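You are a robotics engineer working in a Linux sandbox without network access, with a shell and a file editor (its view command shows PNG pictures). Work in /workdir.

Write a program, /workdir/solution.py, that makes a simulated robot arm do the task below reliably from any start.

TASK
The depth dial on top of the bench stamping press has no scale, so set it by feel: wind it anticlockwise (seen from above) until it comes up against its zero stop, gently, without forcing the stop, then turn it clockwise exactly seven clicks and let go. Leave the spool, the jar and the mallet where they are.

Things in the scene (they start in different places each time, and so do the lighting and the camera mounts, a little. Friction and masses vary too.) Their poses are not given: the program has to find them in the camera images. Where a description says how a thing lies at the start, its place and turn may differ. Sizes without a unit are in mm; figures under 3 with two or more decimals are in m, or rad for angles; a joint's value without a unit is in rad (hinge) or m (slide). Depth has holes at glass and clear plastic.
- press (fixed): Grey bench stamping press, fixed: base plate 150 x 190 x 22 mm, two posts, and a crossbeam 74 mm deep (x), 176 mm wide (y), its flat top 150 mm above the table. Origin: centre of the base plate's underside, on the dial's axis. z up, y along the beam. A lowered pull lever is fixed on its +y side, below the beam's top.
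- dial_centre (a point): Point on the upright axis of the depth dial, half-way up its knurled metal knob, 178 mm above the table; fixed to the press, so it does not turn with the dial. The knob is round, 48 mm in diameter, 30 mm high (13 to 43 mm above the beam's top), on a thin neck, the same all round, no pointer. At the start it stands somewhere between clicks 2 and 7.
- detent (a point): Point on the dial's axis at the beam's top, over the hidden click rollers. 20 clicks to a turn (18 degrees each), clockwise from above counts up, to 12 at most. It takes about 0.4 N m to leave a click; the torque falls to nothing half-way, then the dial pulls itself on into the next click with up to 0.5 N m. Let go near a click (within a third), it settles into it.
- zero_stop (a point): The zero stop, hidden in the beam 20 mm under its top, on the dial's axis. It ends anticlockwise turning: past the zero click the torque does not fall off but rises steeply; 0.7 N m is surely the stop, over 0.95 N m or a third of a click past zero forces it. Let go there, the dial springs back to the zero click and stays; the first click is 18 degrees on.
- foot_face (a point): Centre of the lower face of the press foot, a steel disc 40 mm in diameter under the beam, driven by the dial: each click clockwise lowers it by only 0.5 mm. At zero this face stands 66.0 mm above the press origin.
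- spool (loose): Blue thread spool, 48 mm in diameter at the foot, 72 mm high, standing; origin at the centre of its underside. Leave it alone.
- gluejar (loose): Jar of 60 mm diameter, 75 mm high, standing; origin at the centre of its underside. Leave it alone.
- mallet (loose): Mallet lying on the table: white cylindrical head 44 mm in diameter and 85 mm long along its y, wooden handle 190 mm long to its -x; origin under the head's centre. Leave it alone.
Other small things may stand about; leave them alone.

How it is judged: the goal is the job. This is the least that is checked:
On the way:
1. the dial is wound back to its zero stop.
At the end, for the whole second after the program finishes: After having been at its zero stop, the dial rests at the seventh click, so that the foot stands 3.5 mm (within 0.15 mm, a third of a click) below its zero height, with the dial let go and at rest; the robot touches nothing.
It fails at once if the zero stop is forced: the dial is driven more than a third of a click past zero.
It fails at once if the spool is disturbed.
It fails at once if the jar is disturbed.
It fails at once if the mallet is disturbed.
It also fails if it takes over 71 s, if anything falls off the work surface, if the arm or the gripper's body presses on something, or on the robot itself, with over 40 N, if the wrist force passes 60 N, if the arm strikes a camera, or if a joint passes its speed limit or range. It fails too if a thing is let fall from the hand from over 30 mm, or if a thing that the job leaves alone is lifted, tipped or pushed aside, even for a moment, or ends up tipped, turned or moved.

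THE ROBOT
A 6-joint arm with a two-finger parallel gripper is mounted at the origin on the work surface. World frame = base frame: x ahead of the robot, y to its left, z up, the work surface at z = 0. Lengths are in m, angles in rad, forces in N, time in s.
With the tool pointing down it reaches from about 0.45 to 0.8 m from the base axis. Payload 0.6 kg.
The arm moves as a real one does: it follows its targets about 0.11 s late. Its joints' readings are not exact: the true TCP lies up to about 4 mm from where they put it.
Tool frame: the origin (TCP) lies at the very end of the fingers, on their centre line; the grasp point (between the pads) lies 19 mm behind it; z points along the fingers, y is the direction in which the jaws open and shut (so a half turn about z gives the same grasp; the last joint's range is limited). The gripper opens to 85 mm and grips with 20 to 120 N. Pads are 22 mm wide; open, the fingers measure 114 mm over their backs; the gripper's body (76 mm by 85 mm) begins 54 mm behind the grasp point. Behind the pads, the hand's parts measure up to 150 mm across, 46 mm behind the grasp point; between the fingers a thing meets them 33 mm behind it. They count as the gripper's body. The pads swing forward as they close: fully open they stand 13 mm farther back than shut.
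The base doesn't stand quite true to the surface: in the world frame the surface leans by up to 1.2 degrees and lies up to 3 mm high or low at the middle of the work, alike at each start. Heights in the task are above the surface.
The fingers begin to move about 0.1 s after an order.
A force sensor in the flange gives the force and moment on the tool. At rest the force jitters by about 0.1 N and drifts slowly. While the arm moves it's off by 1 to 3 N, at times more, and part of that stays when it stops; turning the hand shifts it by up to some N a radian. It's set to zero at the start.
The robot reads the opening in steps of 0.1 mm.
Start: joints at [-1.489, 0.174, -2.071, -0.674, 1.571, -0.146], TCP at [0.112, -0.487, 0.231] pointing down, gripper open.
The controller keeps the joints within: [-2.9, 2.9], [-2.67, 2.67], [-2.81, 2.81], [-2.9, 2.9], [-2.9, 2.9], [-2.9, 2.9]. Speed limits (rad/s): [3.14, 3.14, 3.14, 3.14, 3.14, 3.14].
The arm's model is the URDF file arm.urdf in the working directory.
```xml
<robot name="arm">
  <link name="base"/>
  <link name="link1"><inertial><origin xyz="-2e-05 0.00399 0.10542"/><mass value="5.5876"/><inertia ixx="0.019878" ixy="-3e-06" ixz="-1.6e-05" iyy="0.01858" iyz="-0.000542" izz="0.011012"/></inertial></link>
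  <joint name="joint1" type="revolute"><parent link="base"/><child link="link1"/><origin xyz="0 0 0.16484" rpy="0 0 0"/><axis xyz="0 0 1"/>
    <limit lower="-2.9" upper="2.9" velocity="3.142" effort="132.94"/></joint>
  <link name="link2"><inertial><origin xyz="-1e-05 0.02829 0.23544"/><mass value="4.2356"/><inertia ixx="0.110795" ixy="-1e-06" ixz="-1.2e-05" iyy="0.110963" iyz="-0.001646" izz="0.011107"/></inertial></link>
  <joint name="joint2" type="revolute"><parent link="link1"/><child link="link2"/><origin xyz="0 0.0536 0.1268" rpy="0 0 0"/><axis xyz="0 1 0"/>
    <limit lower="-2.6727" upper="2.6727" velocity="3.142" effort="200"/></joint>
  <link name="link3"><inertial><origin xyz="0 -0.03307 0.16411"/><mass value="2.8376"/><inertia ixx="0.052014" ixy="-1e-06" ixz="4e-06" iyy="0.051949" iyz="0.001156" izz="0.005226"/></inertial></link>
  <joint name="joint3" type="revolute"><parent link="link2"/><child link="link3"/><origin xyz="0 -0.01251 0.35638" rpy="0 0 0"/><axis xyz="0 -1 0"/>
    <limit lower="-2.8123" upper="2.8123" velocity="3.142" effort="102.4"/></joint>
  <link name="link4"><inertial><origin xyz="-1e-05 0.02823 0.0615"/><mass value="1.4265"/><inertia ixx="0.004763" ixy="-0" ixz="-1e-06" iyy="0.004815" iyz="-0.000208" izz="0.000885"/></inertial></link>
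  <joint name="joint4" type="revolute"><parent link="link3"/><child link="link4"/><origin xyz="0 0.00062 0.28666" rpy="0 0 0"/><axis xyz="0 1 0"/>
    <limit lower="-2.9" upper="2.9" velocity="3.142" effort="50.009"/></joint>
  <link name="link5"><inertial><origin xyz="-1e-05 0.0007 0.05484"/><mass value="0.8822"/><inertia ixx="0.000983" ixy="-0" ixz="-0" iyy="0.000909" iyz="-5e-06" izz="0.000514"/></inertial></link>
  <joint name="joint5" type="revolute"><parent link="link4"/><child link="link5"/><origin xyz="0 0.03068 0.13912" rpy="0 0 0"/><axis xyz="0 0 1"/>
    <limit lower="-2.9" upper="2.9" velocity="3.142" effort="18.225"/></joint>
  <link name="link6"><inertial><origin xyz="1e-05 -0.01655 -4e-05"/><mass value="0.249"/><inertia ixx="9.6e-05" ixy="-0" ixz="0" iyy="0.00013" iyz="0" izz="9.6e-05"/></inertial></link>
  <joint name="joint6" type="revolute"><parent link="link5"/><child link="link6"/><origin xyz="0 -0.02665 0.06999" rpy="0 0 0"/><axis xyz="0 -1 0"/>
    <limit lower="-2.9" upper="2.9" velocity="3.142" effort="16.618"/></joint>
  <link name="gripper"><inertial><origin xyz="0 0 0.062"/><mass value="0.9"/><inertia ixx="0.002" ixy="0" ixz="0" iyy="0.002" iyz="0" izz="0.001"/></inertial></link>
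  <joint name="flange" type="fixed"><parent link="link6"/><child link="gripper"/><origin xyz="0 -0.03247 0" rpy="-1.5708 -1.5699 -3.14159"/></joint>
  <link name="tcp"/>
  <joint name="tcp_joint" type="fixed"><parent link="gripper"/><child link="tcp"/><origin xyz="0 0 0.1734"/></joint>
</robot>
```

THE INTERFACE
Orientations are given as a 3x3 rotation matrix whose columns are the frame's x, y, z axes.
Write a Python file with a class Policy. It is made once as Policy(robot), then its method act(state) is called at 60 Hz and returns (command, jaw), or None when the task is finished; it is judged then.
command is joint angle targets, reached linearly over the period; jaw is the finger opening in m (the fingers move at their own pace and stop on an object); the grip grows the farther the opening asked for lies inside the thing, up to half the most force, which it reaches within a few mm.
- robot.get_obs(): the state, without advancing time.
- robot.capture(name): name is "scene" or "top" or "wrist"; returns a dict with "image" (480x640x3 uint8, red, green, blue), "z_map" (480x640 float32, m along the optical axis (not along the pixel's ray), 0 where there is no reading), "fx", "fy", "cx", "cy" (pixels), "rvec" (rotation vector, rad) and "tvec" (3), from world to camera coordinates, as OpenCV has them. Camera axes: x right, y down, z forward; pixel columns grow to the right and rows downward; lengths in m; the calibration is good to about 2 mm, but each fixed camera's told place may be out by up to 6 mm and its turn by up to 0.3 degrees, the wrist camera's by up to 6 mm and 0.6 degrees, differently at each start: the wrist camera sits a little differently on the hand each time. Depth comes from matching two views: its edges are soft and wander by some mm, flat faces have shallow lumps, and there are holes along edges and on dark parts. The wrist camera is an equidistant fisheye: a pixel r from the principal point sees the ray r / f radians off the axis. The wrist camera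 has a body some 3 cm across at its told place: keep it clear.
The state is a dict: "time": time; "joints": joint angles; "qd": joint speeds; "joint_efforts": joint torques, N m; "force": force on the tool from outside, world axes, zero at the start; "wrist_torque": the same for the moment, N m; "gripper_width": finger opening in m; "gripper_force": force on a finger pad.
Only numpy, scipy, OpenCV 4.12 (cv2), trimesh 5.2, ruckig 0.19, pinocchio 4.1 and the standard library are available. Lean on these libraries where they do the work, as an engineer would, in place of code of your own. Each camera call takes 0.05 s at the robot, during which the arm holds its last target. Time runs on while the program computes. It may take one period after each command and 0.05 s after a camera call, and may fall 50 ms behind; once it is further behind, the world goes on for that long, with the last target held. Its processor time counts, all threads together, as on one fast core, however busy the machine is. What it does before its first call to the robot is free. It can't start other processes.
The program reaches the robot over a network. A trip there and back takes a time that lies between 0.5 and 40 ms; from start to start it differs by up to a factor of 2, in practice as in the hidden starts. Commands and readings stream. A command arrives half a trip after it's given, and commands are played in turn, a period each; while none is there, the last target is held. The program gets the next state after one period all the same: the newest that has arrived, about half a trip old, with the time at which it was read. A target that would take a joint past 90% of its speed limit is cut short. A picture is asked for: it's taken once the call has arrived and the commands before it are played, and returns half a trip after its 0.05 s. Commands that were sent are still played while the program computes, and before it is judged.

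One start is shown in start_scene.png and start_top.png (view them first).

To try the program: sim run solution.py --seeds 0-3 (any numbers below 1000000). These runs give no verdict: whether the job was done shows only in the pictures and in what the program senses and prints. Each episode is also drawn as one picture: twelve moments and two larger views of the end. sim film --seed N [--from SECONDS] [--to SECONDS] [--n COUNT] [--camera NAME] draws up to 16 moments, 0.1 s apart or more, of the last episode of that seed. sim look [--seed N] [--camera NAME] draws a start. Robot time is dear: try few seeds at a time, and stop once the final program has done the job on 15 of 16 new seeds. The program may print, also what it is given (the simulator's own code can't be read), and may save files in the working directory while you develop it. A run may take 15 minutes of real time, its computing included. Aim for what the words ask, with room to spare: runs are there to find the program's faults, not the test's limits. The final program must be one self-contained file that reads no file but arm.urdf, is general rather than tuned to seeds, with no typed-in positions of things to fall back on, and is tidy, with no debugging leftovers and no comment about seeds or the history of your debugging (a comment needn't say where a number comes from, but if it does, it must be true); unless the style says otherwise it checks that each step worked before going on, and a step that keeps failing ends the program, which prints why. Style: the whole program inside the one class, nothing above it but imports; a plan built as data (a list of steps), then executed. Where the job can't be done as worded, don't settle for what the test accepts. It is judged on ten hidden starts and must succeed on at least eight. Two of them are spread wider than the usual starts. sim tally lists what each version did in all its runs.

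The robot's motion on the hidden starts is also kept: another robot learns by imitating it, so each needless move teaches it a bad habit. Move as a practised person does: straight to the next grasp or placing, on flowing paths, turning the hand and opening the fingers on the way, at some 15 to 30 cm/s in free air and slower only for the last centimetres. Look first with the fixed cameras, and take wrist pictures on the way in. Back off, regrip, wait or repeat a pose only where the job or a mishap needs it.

View /workdir/start_scene.png

View /workdir/start_top.png

```bash
cd /workdir; ls -la; sim --help; sim run --help; sim look --help; sim film --help; nproc; python -V
```

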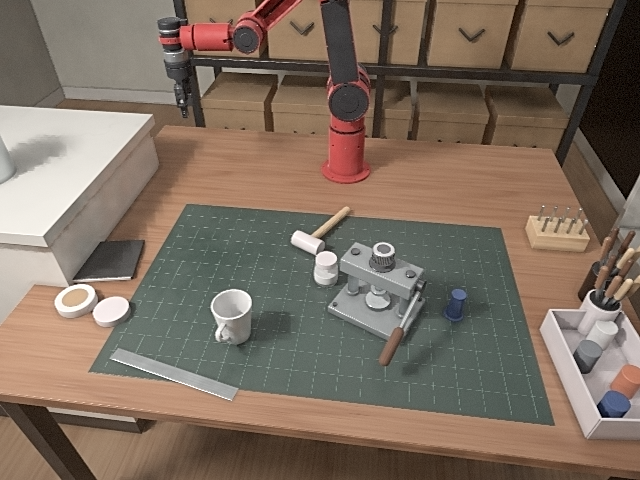

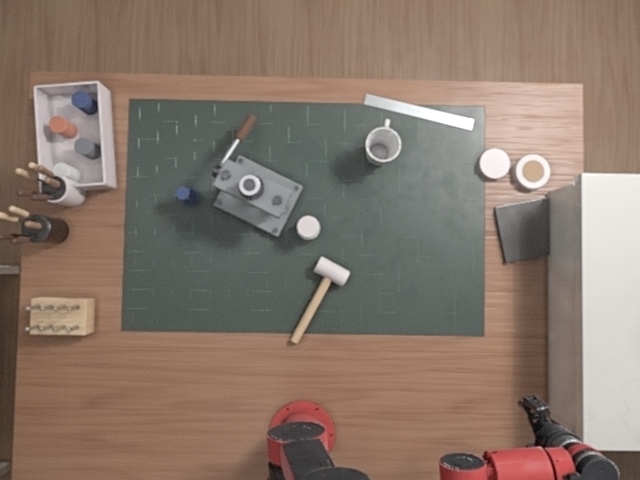

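```text
total 844
drwxr-xr-x  3 agent agent   4096 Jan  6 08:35 .
drwxr-xr-x 23 root  root    4096 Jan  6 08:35 ..
-rw-r--r--  1 agent agent   3061 Jan  1  1970 arm.urdf
drwxr-xr-x  2 agent agent   4096 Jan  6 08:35 pics
-rw-r--r--  1 agent agent 460103 Jan  1  1970 start_scene.png
-rw-r--r--  1 agent agent 384519 Jan  1  1970 start_top.png
usage: sim [-h] {run,look,film,tally} ...

positional arguments:
  {run,look,film,tally}

options:
  -h, --help            show this help message and exit
usage: sim run [-h] [--seeds SEEDS] [--film] program

positional arguments:
  program

options:
  -h, --help     show this help message and exit
  --seeds SEEDS
  --film
usage: sim look [-h] [--seed SEED] [--camera CAMERA]

options:
  -h, --help       show this help message and exit
  --seed SEED
  --camera CAMERA
usage: sim film [-h] [--seed SEED] [--from START] [--to STOP] [--n N]
                [--camera CAMERA]

options:
  -h, --help       show this help message and exit
  --seed SEED
  --from START
  --to STOP
  --n N
  --camera CAMERA
4
Python 3.13.15
```

```bash
cd /workdir; mkdir -p dev; cat > dev/grab.py <<'E'
import numpy as np, pickle, time
class Policy:
    def __init__(s, robot): s.r=robot
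    def act(s, st):
        d={n:s.r.capture(n) for n in ("scene","top","wrist")}
        d['st']=st
        pickle.dump(d,open('/workdir/dev/g_%d.pkl'%(time.time_ns()//1000),'wb'))
        print(st)
        return None
E
sim run dev/grab.py --seeds 0-5; ls dev pics; cat arm.urdf | head -5
```

```text
seed 0: ran (1.51 s)
  peaks (forces smoothed over 0.04 s; joint_speed as a share of its limit): {'wrist_N': 0.05, 'joint_speed': 0.0}
  printed:
    {'time': 0.0, 'joints': array([-1.48937749,  0.17370751, -2.07998476, -0.66852511,  1.57078846,
           -0.14624645]), 'qd': array([ 0.00229869, -0.00110841, -0.00251687, -0.00092553, -0.0013731 ,
           -0.00012685]), 'joint_efforts': array([ 1.77401062e-01, -2.45271765e+01,  1.56842905e+01, -4.65444099e+00,
            7.40681717e-03,  1.99476744e-03]), 'force': array([0., 0., 0.]), 'wrist_torque': array([-6.89360063e-05, -9.69951632e-04,  5.86733829e-04]), 'gripper_force': 0.0, 'gripper_width': 0.08544600000000001}
seed 1: ran (1.5 s)
  peaks (forces smoothed over 0.04 s; joint_speed as a share of its limit): {'wrist_N': 0.05, 'joint_speed': 0.0}
  printed:
    {'time': 0.0, 'joints': array([-1.4893558 ,  0.17372739, -2.08001501, -0.6685467 ,  1.57079459,
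           -0.14618908]), 'qd': array([ 4.07573916e-04,  2.24700400e-04, -2.11352245e-03,  9.88122456e-05,
            3.88928402e-03,  2.25930868e-03]), 'joint_efforts': array([ 1.78513951e-01, -2.45339061e+01,  1.56868305e+01, -4.65367886e+00,
            1.30778506e-02,  4.72104055e-03]), 'force': array([0., 0., 0.]), 'wrist_torque': array([0.01124229, 0.00749443, 0.00423622]), 'gripper_force': 0.0, 'gripper_width': 0.08544600000000001}
seed 2: ran (1.49 s)
  peaks (forces smoothed over 0.04 s; joint_speed as a share of its limit): {'wrist_N': 0.05, 'joint_speed': 0.0}
  printed:
    {'time': 0.0, 'joints': array([-1.48932661,  0.17372813, -2.08000106, -0.66852713,  1.57077099,
           -0.14617168]), 'qd': array([ 6.65458417e-05, -1.48271523e-03,  1.96079024e-03,  1.19931836e-03,
            2.56419102e-03, -2.13769351e-03]), 'joint_efforts': array([ 1.77419498e-01, -2.45384298e+01,  1.56840899e+01, -4.65454330e+00,
            7.87248509e-03, -3.75476915e-03]), 'force': array([0., 0., 0.]), 'wrist_torque': array([-0.00017258,  0.00163326,  0.00123163]), 'gripper_force': 0.0, 'gripper_width': 0.08544600000000001}
seed 3: ran (1.52 s)
  peaks (forces smoothed over 0.04 s; joint_speed as a share of its limit): {'wrist_N': 0.05, 'joint_speed': 0.0}
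  printed:
    {'time': 0.0, 'joints': array([-1.48934764,  0.17372423, -2.08002272, -0.6685296 ,  1.57082378,
           -0.14620051]), 'qd': array([-0.00038382,  0.001109  ,  0.00052102,  0.00174369,  0.0003669 ,
           -0.00149549]), 'joint_efforts': array([ 1.73124200e-01, -2.45460301e+01,  1.56829337e+01, -4.64878572e+00,
            1.02942122e-02, -7.93984450e-04]), 'force': array([0., 0., 0.]), 'wrist_torque': array([-0.00885043,  0.00138622,  0.00674691]), 'gripper_force': 0.0, 'gripper_width': 0.08544600000000001}
seed 4: ran (1.51 s)
  peaks (forces smoothed over 0.04 s; joint_speed as a share of its limit): {'wrist_N': 0.05, 'joint_speed': 0.0}
  printed:
    {'time': 0.0, 'joints': array([-1.48935069,  0.1737283 , -2.08000718, -0.6685122 ,  1.57079911,
           -0.14620199]), 'qd': array([ 0.00063229,  0.0003902 , -0.00055611, -0.00100806, -0.00035506,
            0.00052367]), 'joint_efforts': array([ 1.76524499e-01, -2.45424117e+01,  1.56829108e+01, -4.65250815e+00,
            3.28288955e-03, -2.86636455e-03]), 'force': array([0., 0., 0.]), 'wrist_torque': array([ 0.00157   , -0.00293642,  0.013741  ]), 'gripper_force': 0.0, 'gripper_width': 0.08544600000000001}
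seed 5: ran (1.52 s)
  peaks (forces smoothed over 0.04 s; joint_speed as a share of its limit): {'wrist_N': 0.05, 'joint_speed': 0.0}
  printed:
    {'time': 0.0, 'joints': array([-1.48934601,  0.1737053 , -2.08001282, -0.66856267,  1.57080323,
           -0.14622924]), 'qd': array([ 0.00167428,  0.00262878, -0.0011115 , -0.0022282 ,  0.00174999,
           -0.00016984]), 'joint_efforts': array([ 1.77032126e-01, -2.45518175e+01,  1.56777705e+01, -4.65014278e+00,
            1.90549203e-03,  2.33122854e-03]), 'force': array([0., 0., 0.]), 'wrist_torque': array([-0.01322421, -0.0046511 , -0.00112821]), 'gripper_force': 0.0, 'gripper_width': 0.08544600000000001}
6 run
dev:
g_1799224659086319.pkl
g_1799224659093448.pkl
g_1799224659131464.pkl
g_1799224659156323.pkl
g_1799224664581152.pkl
g_1799224664630990.pkl
grab.py

pics:
<robot name="arm">
  <link name="base"/>
  <link name="link1"><inertial><origin xyz="-2e-05 0.00399 0.10542"/><mass value="5.5876"/><inertia ixx="0.019878" ixy="-3e-06" ixz="-1.6e-05" iyy="0.01858" iyz="-0.000542" izz="0.011012"/></inertial></link>
  <joint name="joint1" type="revolute"><parent link="base"/><child link="link1"/><origin xyz="0 0 0.16484" rpy="0 0 0"/><axis xyz="0 0 1"/>
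    <limit lower="-2.9" upper="2.9" velocity="3.142" effort="132.94"/></joint>
```

```bash
cd /workdir; cat > dev/view.py <<'E'
import pickle,glob,numpy as np,cv2
import pinocchio as pin
np.set_printoptions(precision=4,suppress=True)
m=pin.buildModelFromUrdf('arm.urdf');D=m.createData()
rows=[];rows2=[]
for f in sorted(glob.glob('dev/g_*.pkl')):
    d=pickle.load(open(f,'rb'))
    pin.framesForwardKinematics(m,D,d['st']['joints']);T=D.oMf[m.getFrameId('tcp')].homogeneous
    for n in ('scene','top','wrist'):
        c=d[n];R=cv2.Rodrigues(np.array(c['rvec']))[0];p=-R.T@np.array(c['tvec'])
        print(n,c['fx'],c['fy'],c['cx'],c['cy'],p,R[2])
    W=np.eye(4);W[:3,:3]=R.T;W[:3,3]=p
    if not rows: print(T);print(np.linalg.inv(T)@W); print(d['top'].keys())
    rows.append(np.hstack([d[n]['image'][...,::-1] for n in ('scene','top','wrist')]))
    rows2.append(np.hstack([cv2.applyColorMap(np.uint8(np.clip(d[n]['z_map']/s,0,1)*255),cv2.COLORMAP_TURBO) for n,s in (('scene',2),('top',2),('wrist',.6))]))
cv2.imwrite('dev/a.png',np.vstack(rows[:3]+rows2[:1]));cv2.imwrite('dev/b.png',np.vstack(rows[3:]))
E
python dev/view.py
```

View /workdir/dev/a.png

View /workdir/dev/b.png

```text
scene 466.92770473333354 466.92770473333354 319.24933937989664 237.42406097228584 [1.3648 0.0831 0.8555] [-0.7608 -0.0877 -0.643 ]
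top 485.35443256711835 485.35443256711835 319.81801905561997 242.3514854242439 [ 0.4315 -0.0218  1.261 ] [ 0.0645 -0.0102 -0.9979]
wrist 371.64829954431775 371.64829954431775 323.8511419447876 248.04480620088174 [ 0.1423 -0.5506  0.3674] [-0.0641  0.2892 -0.9551]
[[ 0.2248 -0.9744 -0.0012  0.112 ]
 [-0.9743 -0.2248  0.0143 -0.4822]
 [-0.0142 -0.0021 -0.9999  0.2263]
 [ 0.      0.      0.      1.    ]]
[[ 0.0005 -0.9592 -0.2826  0.0715]
 [ 1.      0.0007 -0.0006 -0.0145]
 [ 0.0008 -0.2826  0.9592 -0.1421]
 [ 0.      0.      0.      1.    ]]
dict_keys(['image', 'z_map', 'fx', 'fy', 'cx', 'cy', 'rvec', 'tvec'])
scene 466.92770473333354 466.92770473333354 319.24933937989664 237.42406097228584 [1.3834 0.0905 0.8402] [-0.7648 -0.1064 -0.6354]
top 485.35443256711835 485.35443256711835 319.81801905561997 242.3514854242439 [0.4245 0.0052 1.2894] [ 0.0691 -0.0324 -0.9971]
wrist 371.64829954431775 371.64829954431775 323.8511419447876 248.04480620088174 [ 0.1423 -0.5507  0.3674] [-0.0641  0.2892 -0.9551]
scene 466.92770473333354 466.92770473333354 319.24933937989664 237.42406097228584 [1.3832 0.0737 0.8425] [-0.7637 -0.0923 -0.639 ]
top 485.35443256711835 485.35443256711835 319.81801905561997 242.3514854242439 [ 0.4386 -0.0109  1.2882] [ 0.0396  0.0025 -0.9992]
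wrist 371.64829954431775 371.64829954431775 323.8511419447876 248.04480620088174 [ 0.1423 -0.5507  0.3674] [-0.0641  0.2892 -0.9551]
scene 466.92770473333354 466.92770473333354 319.24933937989664 237.42406097228584 [1.3678 0.0592 0.8188] [-0.7762 -0.0638 -0.6273]
top 485.35443256711835 485.35443256711835 319.81801905561997 242.3514854242439 [ 0.4132 -0.0114  1.2827] [ 0.0734 -0.008  -0.9973]
wrist 371.64829954431775 371.64829954431775 323.8511419447876 248.04480620088174 [ 0.1423 -0.5506  0.3674] [-0.0641  0.2892 -0.9551]
scene 466.92770473333354 466.92770473333354 319.24933937989664 237.42406097228584 [1.3711 0.0701 0.8429] [-0.7666 -0.0891 -0.6359]
top 485.35443256711835 485.35443256711835 319.81801905561997 242.3514854242439 [ 0.425  -0.0002  1.2724] [ 0.0587 -0.026  -0.9979]
wrist 371.64829954431775 371.64829954431775 323.8511419447876 248.04480620088174 [ 0.1423 -0.5507  0.3674] [-0.0641  0.2892 -0.9551]
scene 466.92770473333354 466.92770473333354 319.24933937989664 237.42406097228584 [1.3799 0.0987 0.8424] [-0.78   -0.0891 -0.6194]
top 485.35443256711835 485.35443256711835 319.81801905561997 242.3514854242439 [ 0.4158 -0.0237  1.2839] [ 0.0792  0.0107 -0.9968]
wrist 371.64829954431775 371.64829954431775 323.8511419447876 248.04480620088174 [ 0.1423 -0.5506  0.3674] [-0.0641  0.2892 -0.9551]
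```

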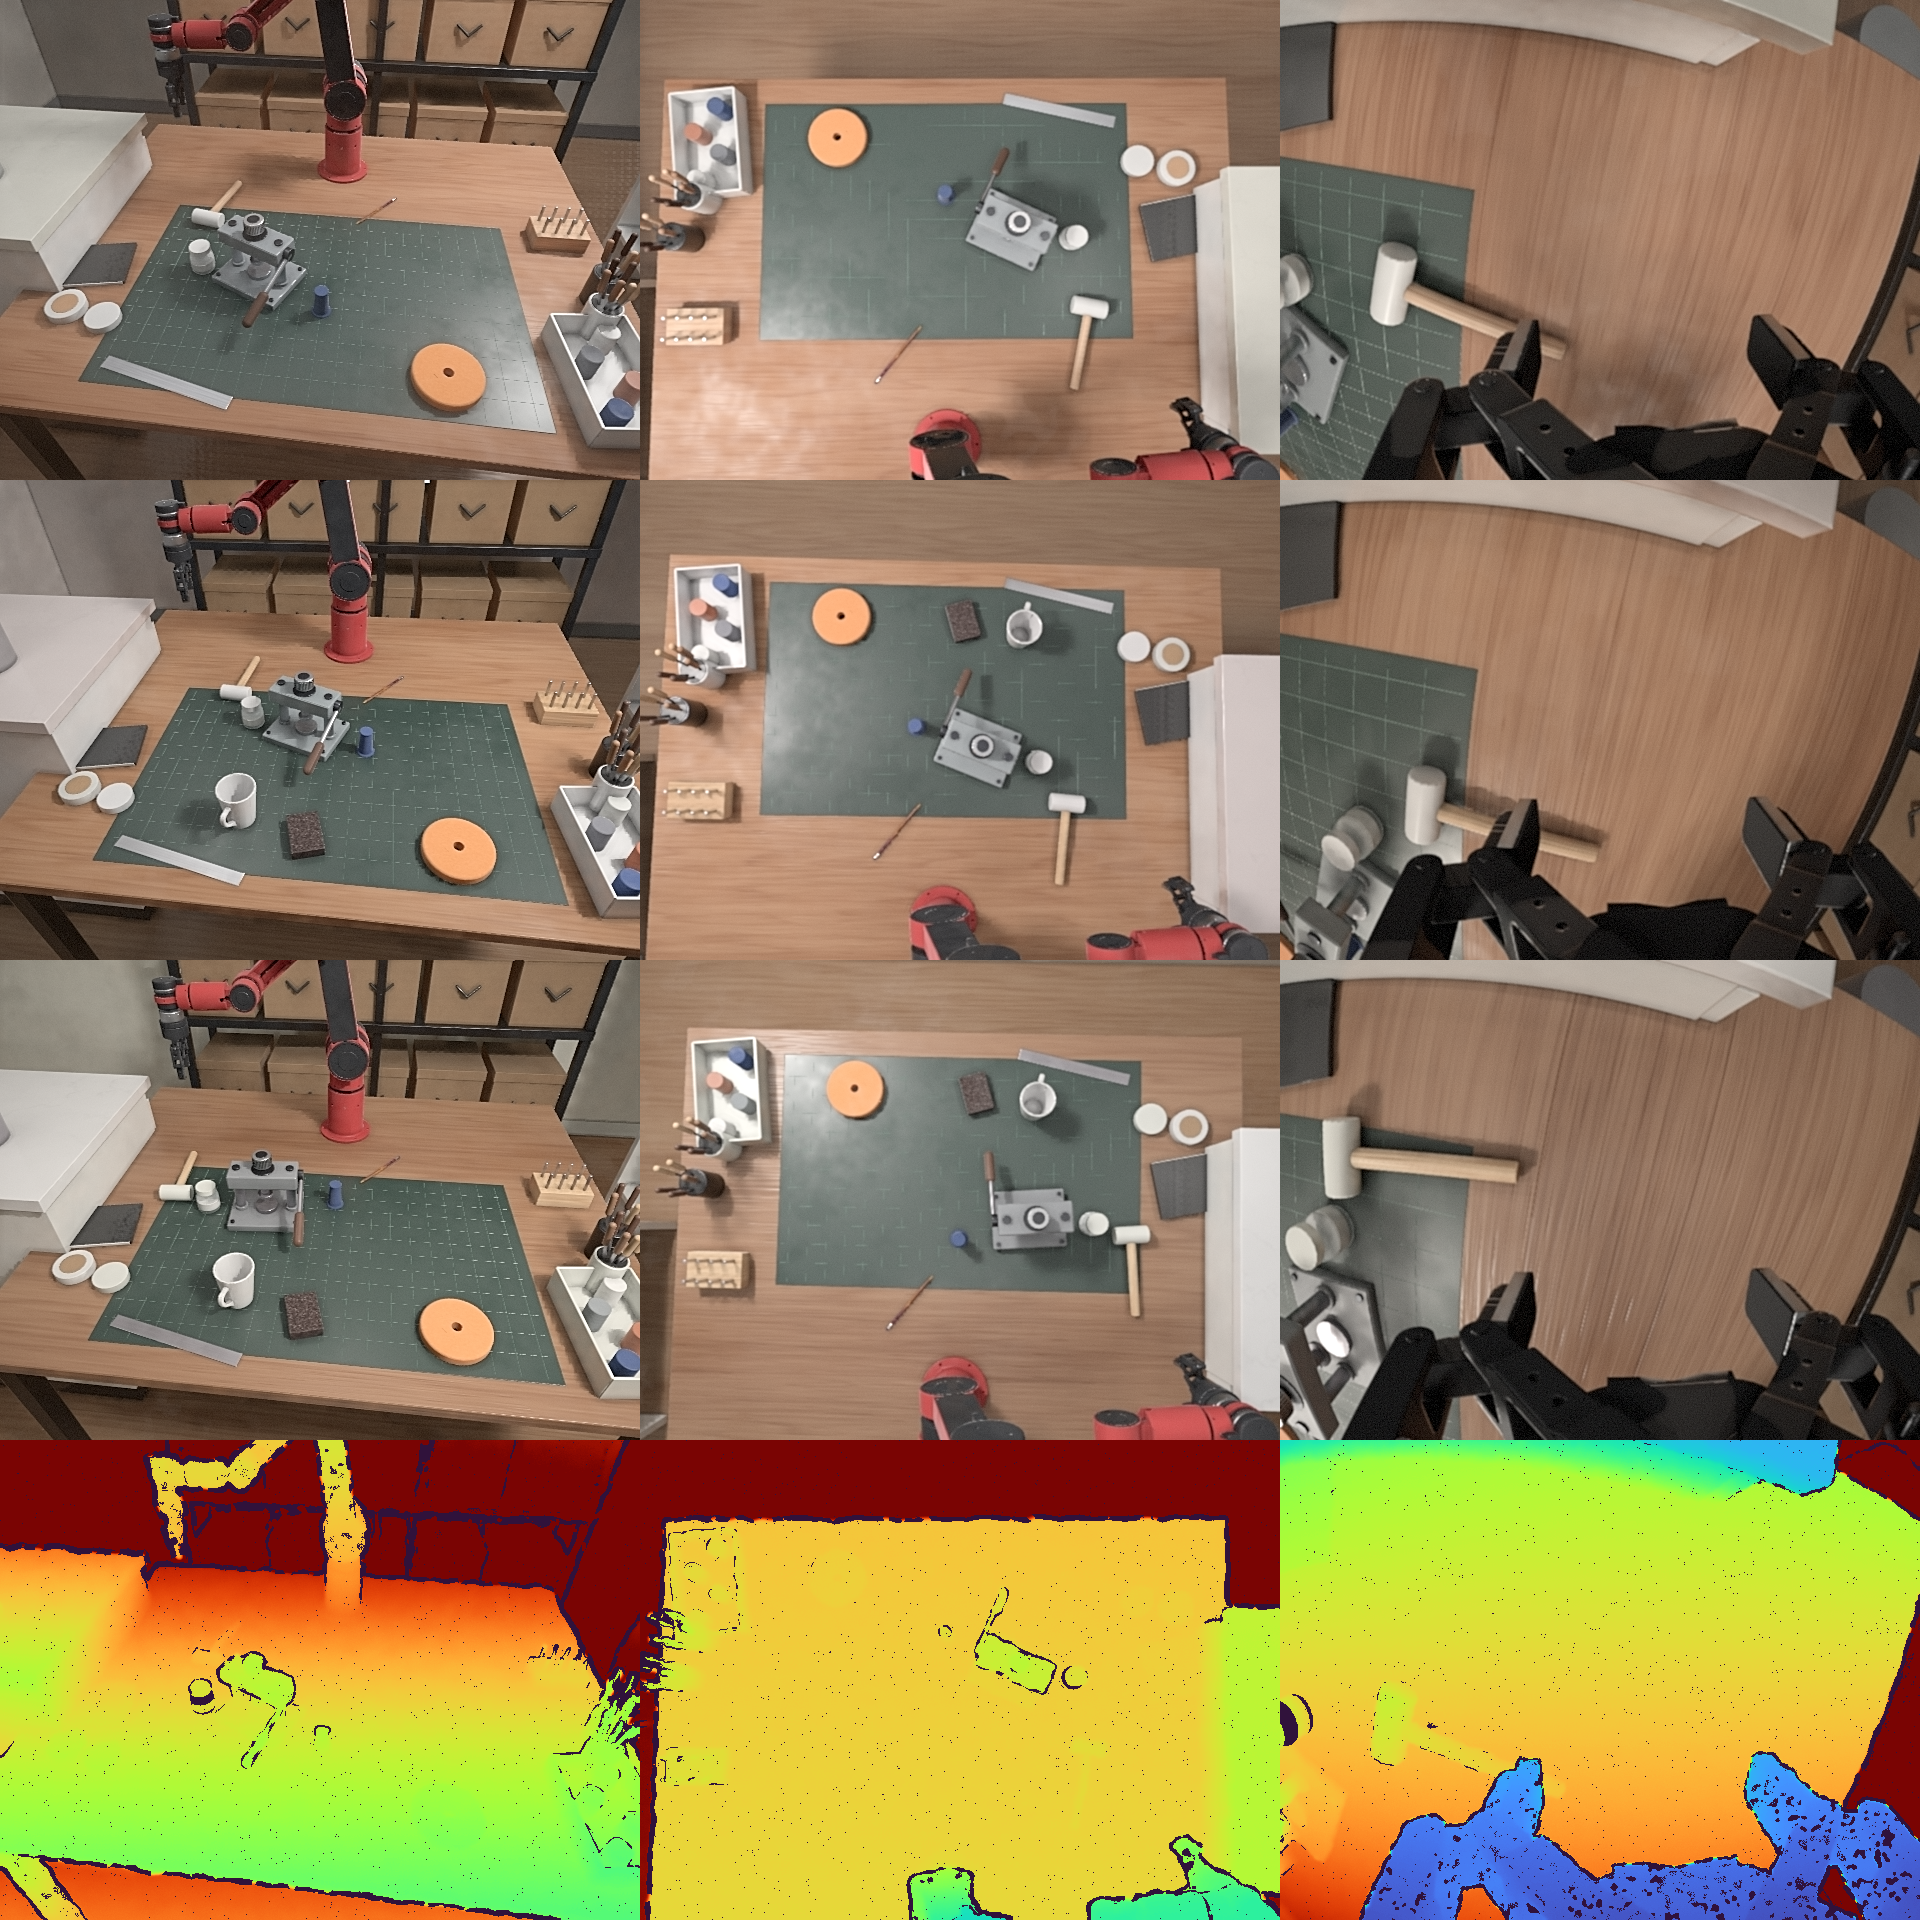

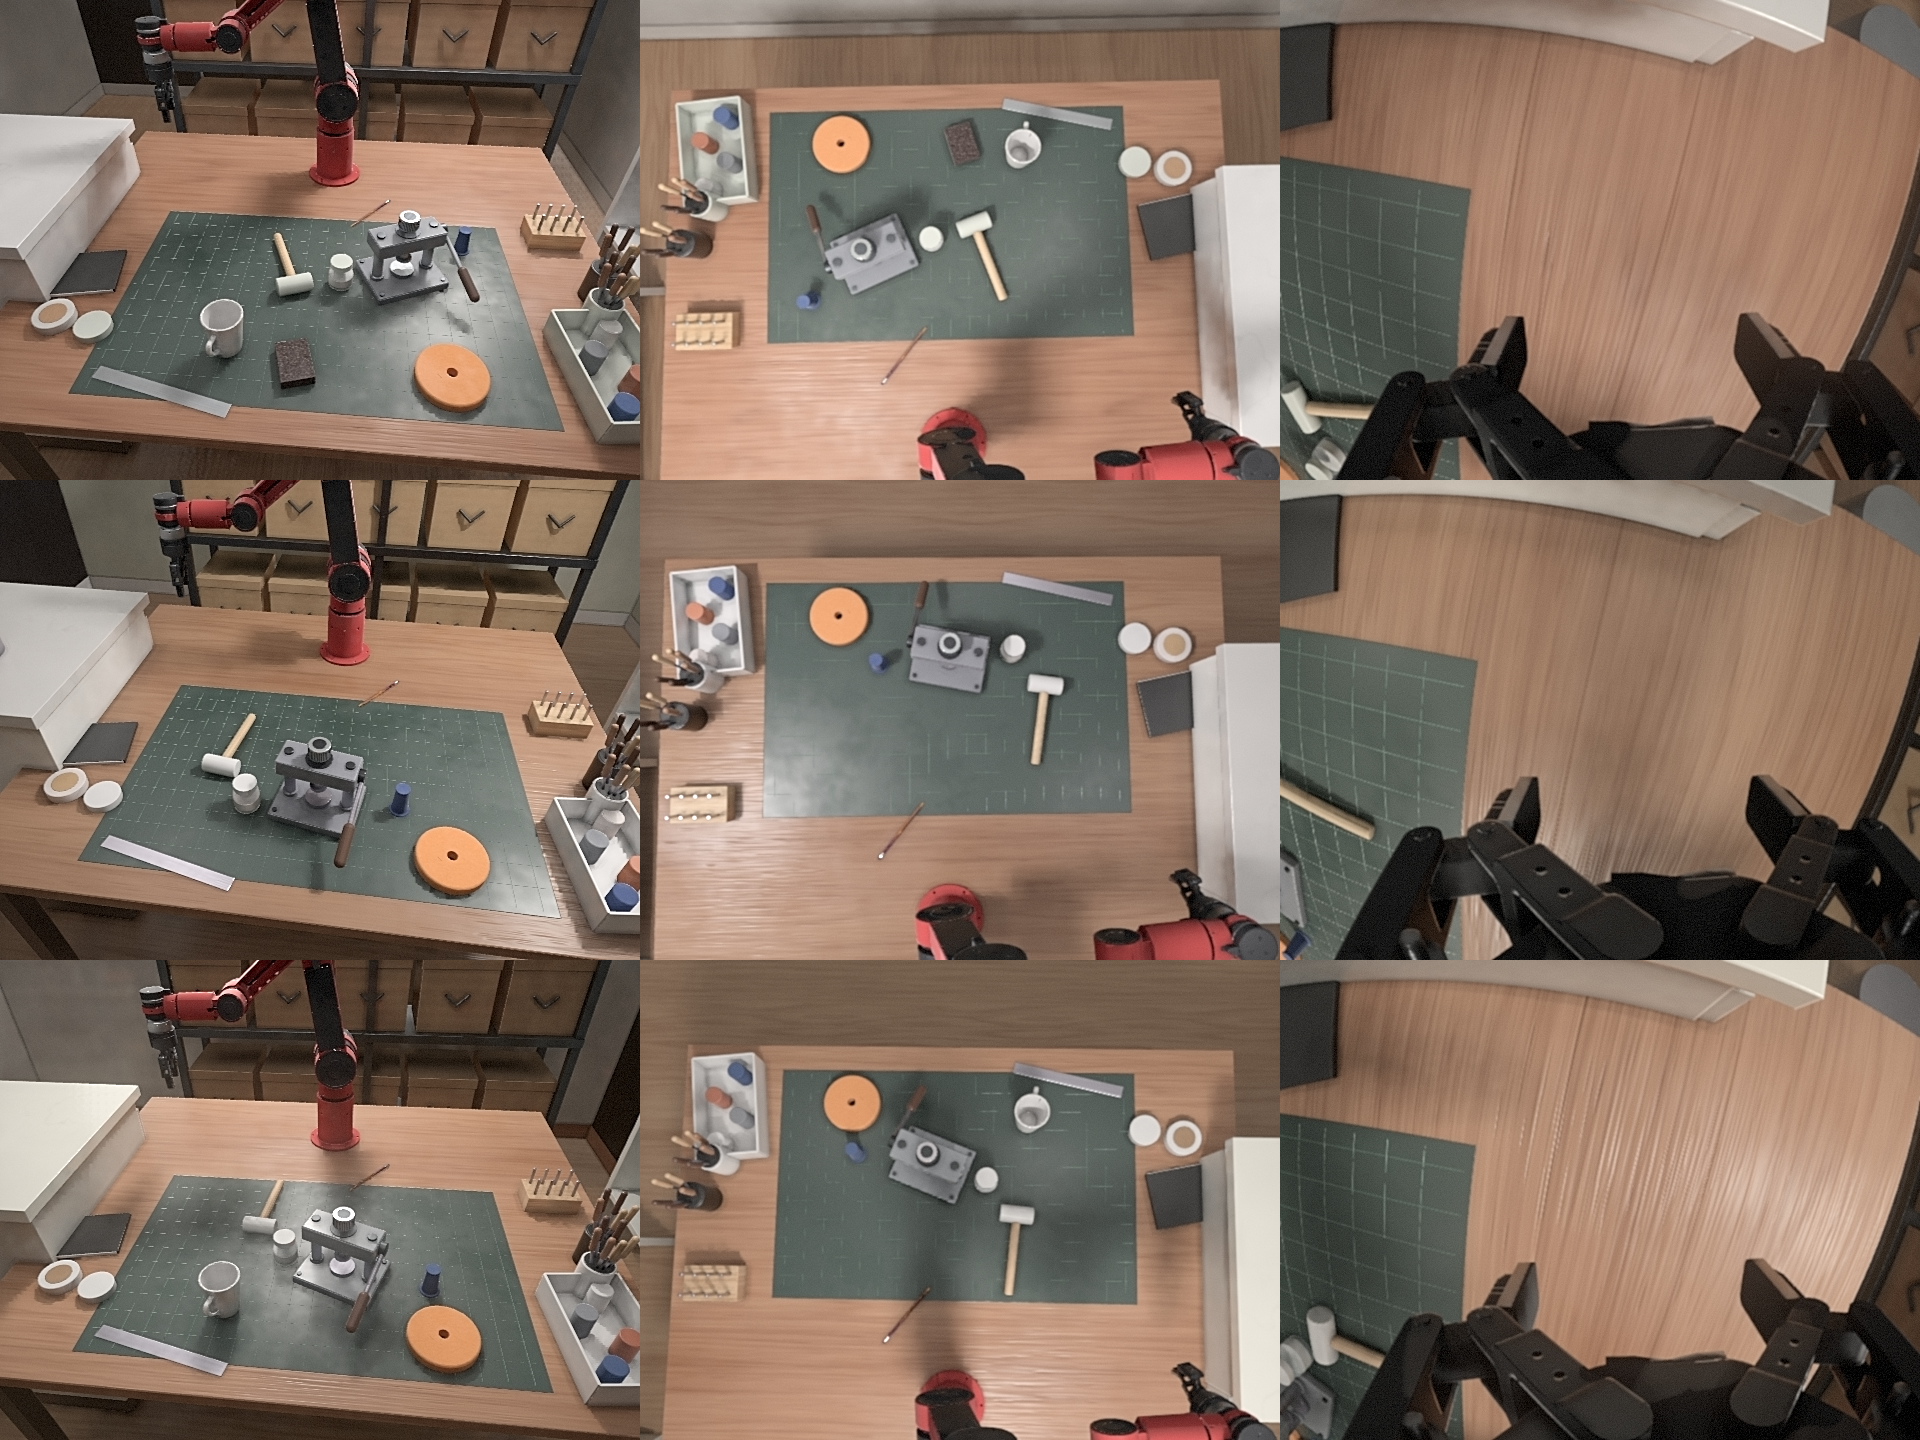

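```bash
cd /workdir; cat > dev/hm.py <<'E'
import pickle,glob,numpy as np,cv2
np.set_printoptions(precision=4,suppress=True)
def cloud(c):
    v,u=np.mgrid[:480,:640];x=(u-c['cx'])/c['fx'];y=(v-c['cy'])/c['fy'];z=c['z_map']
    R=cv2.Rodrigues(np.array(c['rvec']))[0]
    return (np.dstack([x*z,y*z,z])-c['tvec'])@R
rows=[]
for f in sorted(glob.glob('dev/g_*.pkl')):
    d=pickle.load(open(f,'rb'));row=[]
    for n in ('top','scene'):
        c=d[n];P=cloud(c);ok=c['z_map']>0
        w=ok&(P[...,0]>.3)&(P[...,0]<.9)&(abs(P[...,1])<.42)
        Q=P[w&(abs(P[...,2])<.02)]
        for i in range(4):
            A=np.c_[Q[:,:2]-[.6,0],np.ones(len(Q))];k=np.linalg.lstsq(A,Q[:,2],rcond=None)[0];r=Q[:,2]-A@k;Q=Q[abs(r)<2.5*r.std()]
        h=P[...,2]-(P[...,0]-.6)*k[0]-P[...,1]*k[1]-k[2]
        m=w&(h>.178)&(h<.21)
        nn,l,s,ce=cv2.connectedComponentsWithStats(m.astype('u1'));i=1+s[1:,4].argmax();m=l==i
        print(n,k,r.std(),m.sum(),P[m].mean(0),np.median(h[m]))
        u,v=ce[i].astype(int);sl=np.s_[v-40:v+40,u-50:u+50]
        im=cv2.applyColorMap(np.uint8(np.clip((h-.12)/.09,0,1)*255),cv2.COLORMAP_TURBO);im[~ok]=0
        row+=[cv2.resize(x[sl],None,fx=3.5,fy=3.5,interpolation=cv2.INTER_NEAREST) for x in (c['image'][...,::-1],im)]
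    rows.append(np.hstack(row))
cv2.imwrite('dev/a.png',np.vstack(rows))
E
python dev/hm.py
```

View /workdir/dev/a.png

```text
top [-0.006  -0.0066 -0.0023] 0.0029501049009252925 261 [ 0.5446 -0.1647  0.1884] 0.18993676032768725
scene [-0.0114 -0.0037  0.003 ] 0.002308914202210235 239 [ 0.5453 -0.1653  0.1925] 0.1893652638306152
top [-0.0032 -0.0074  0.0038] 0.0030303021596438254 304 [ 0.4504 -0.0821  0.1942] 0.19037989506647587
scene [-0.0062 -0.0039 -0.0093] 0.0024150439386631923 173 [ 0.4479 -0.076   0.1809] 0.19041108909962387
top [-0.0061 -0.0111  0.0051] 0.003060495087076581 305 [ 0.4496 -0.1812  0.197 ] 0.18998415186215648
scene [-0.0025 -0.0103 -0.0033] 0.002407015336270699 173 [ 0.4635 -0.1772  0.187 ] 0.18924124940899906
top [-0.0089 -0.0034 -0.0053] 0.0031471038476330944 359 [0.4833 0.2042 0.1839] 0.19027742591543273
scene [-0.0055 -0.0066 -0.0066] 0.0024808463661513207 217 [0.5    0.196  0.1807] 0.18930846956478634
top [-0.0066 -0.0076 -0.0061] 0.003054212282815825 311 [ 0.6682 -0.0074  0.1838] 0.19141617588954643
scene [-0.008  -0.0111  0.002 ] 0.0023175748832862325 315 [ 0.6801 -0.0098  0.1901] 0.190152148939058
top [-0.0053 -0.0062 -0.0024] 0.0030770767098079834 307 [0.6182 0.0676 0.1862] 0.1902718500546993
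scene [-0.0088 -0.0082  0.0034] 0.0023154801298918724 269 [0.6244 0.0637 0.1918] 0.1908764771693311
```

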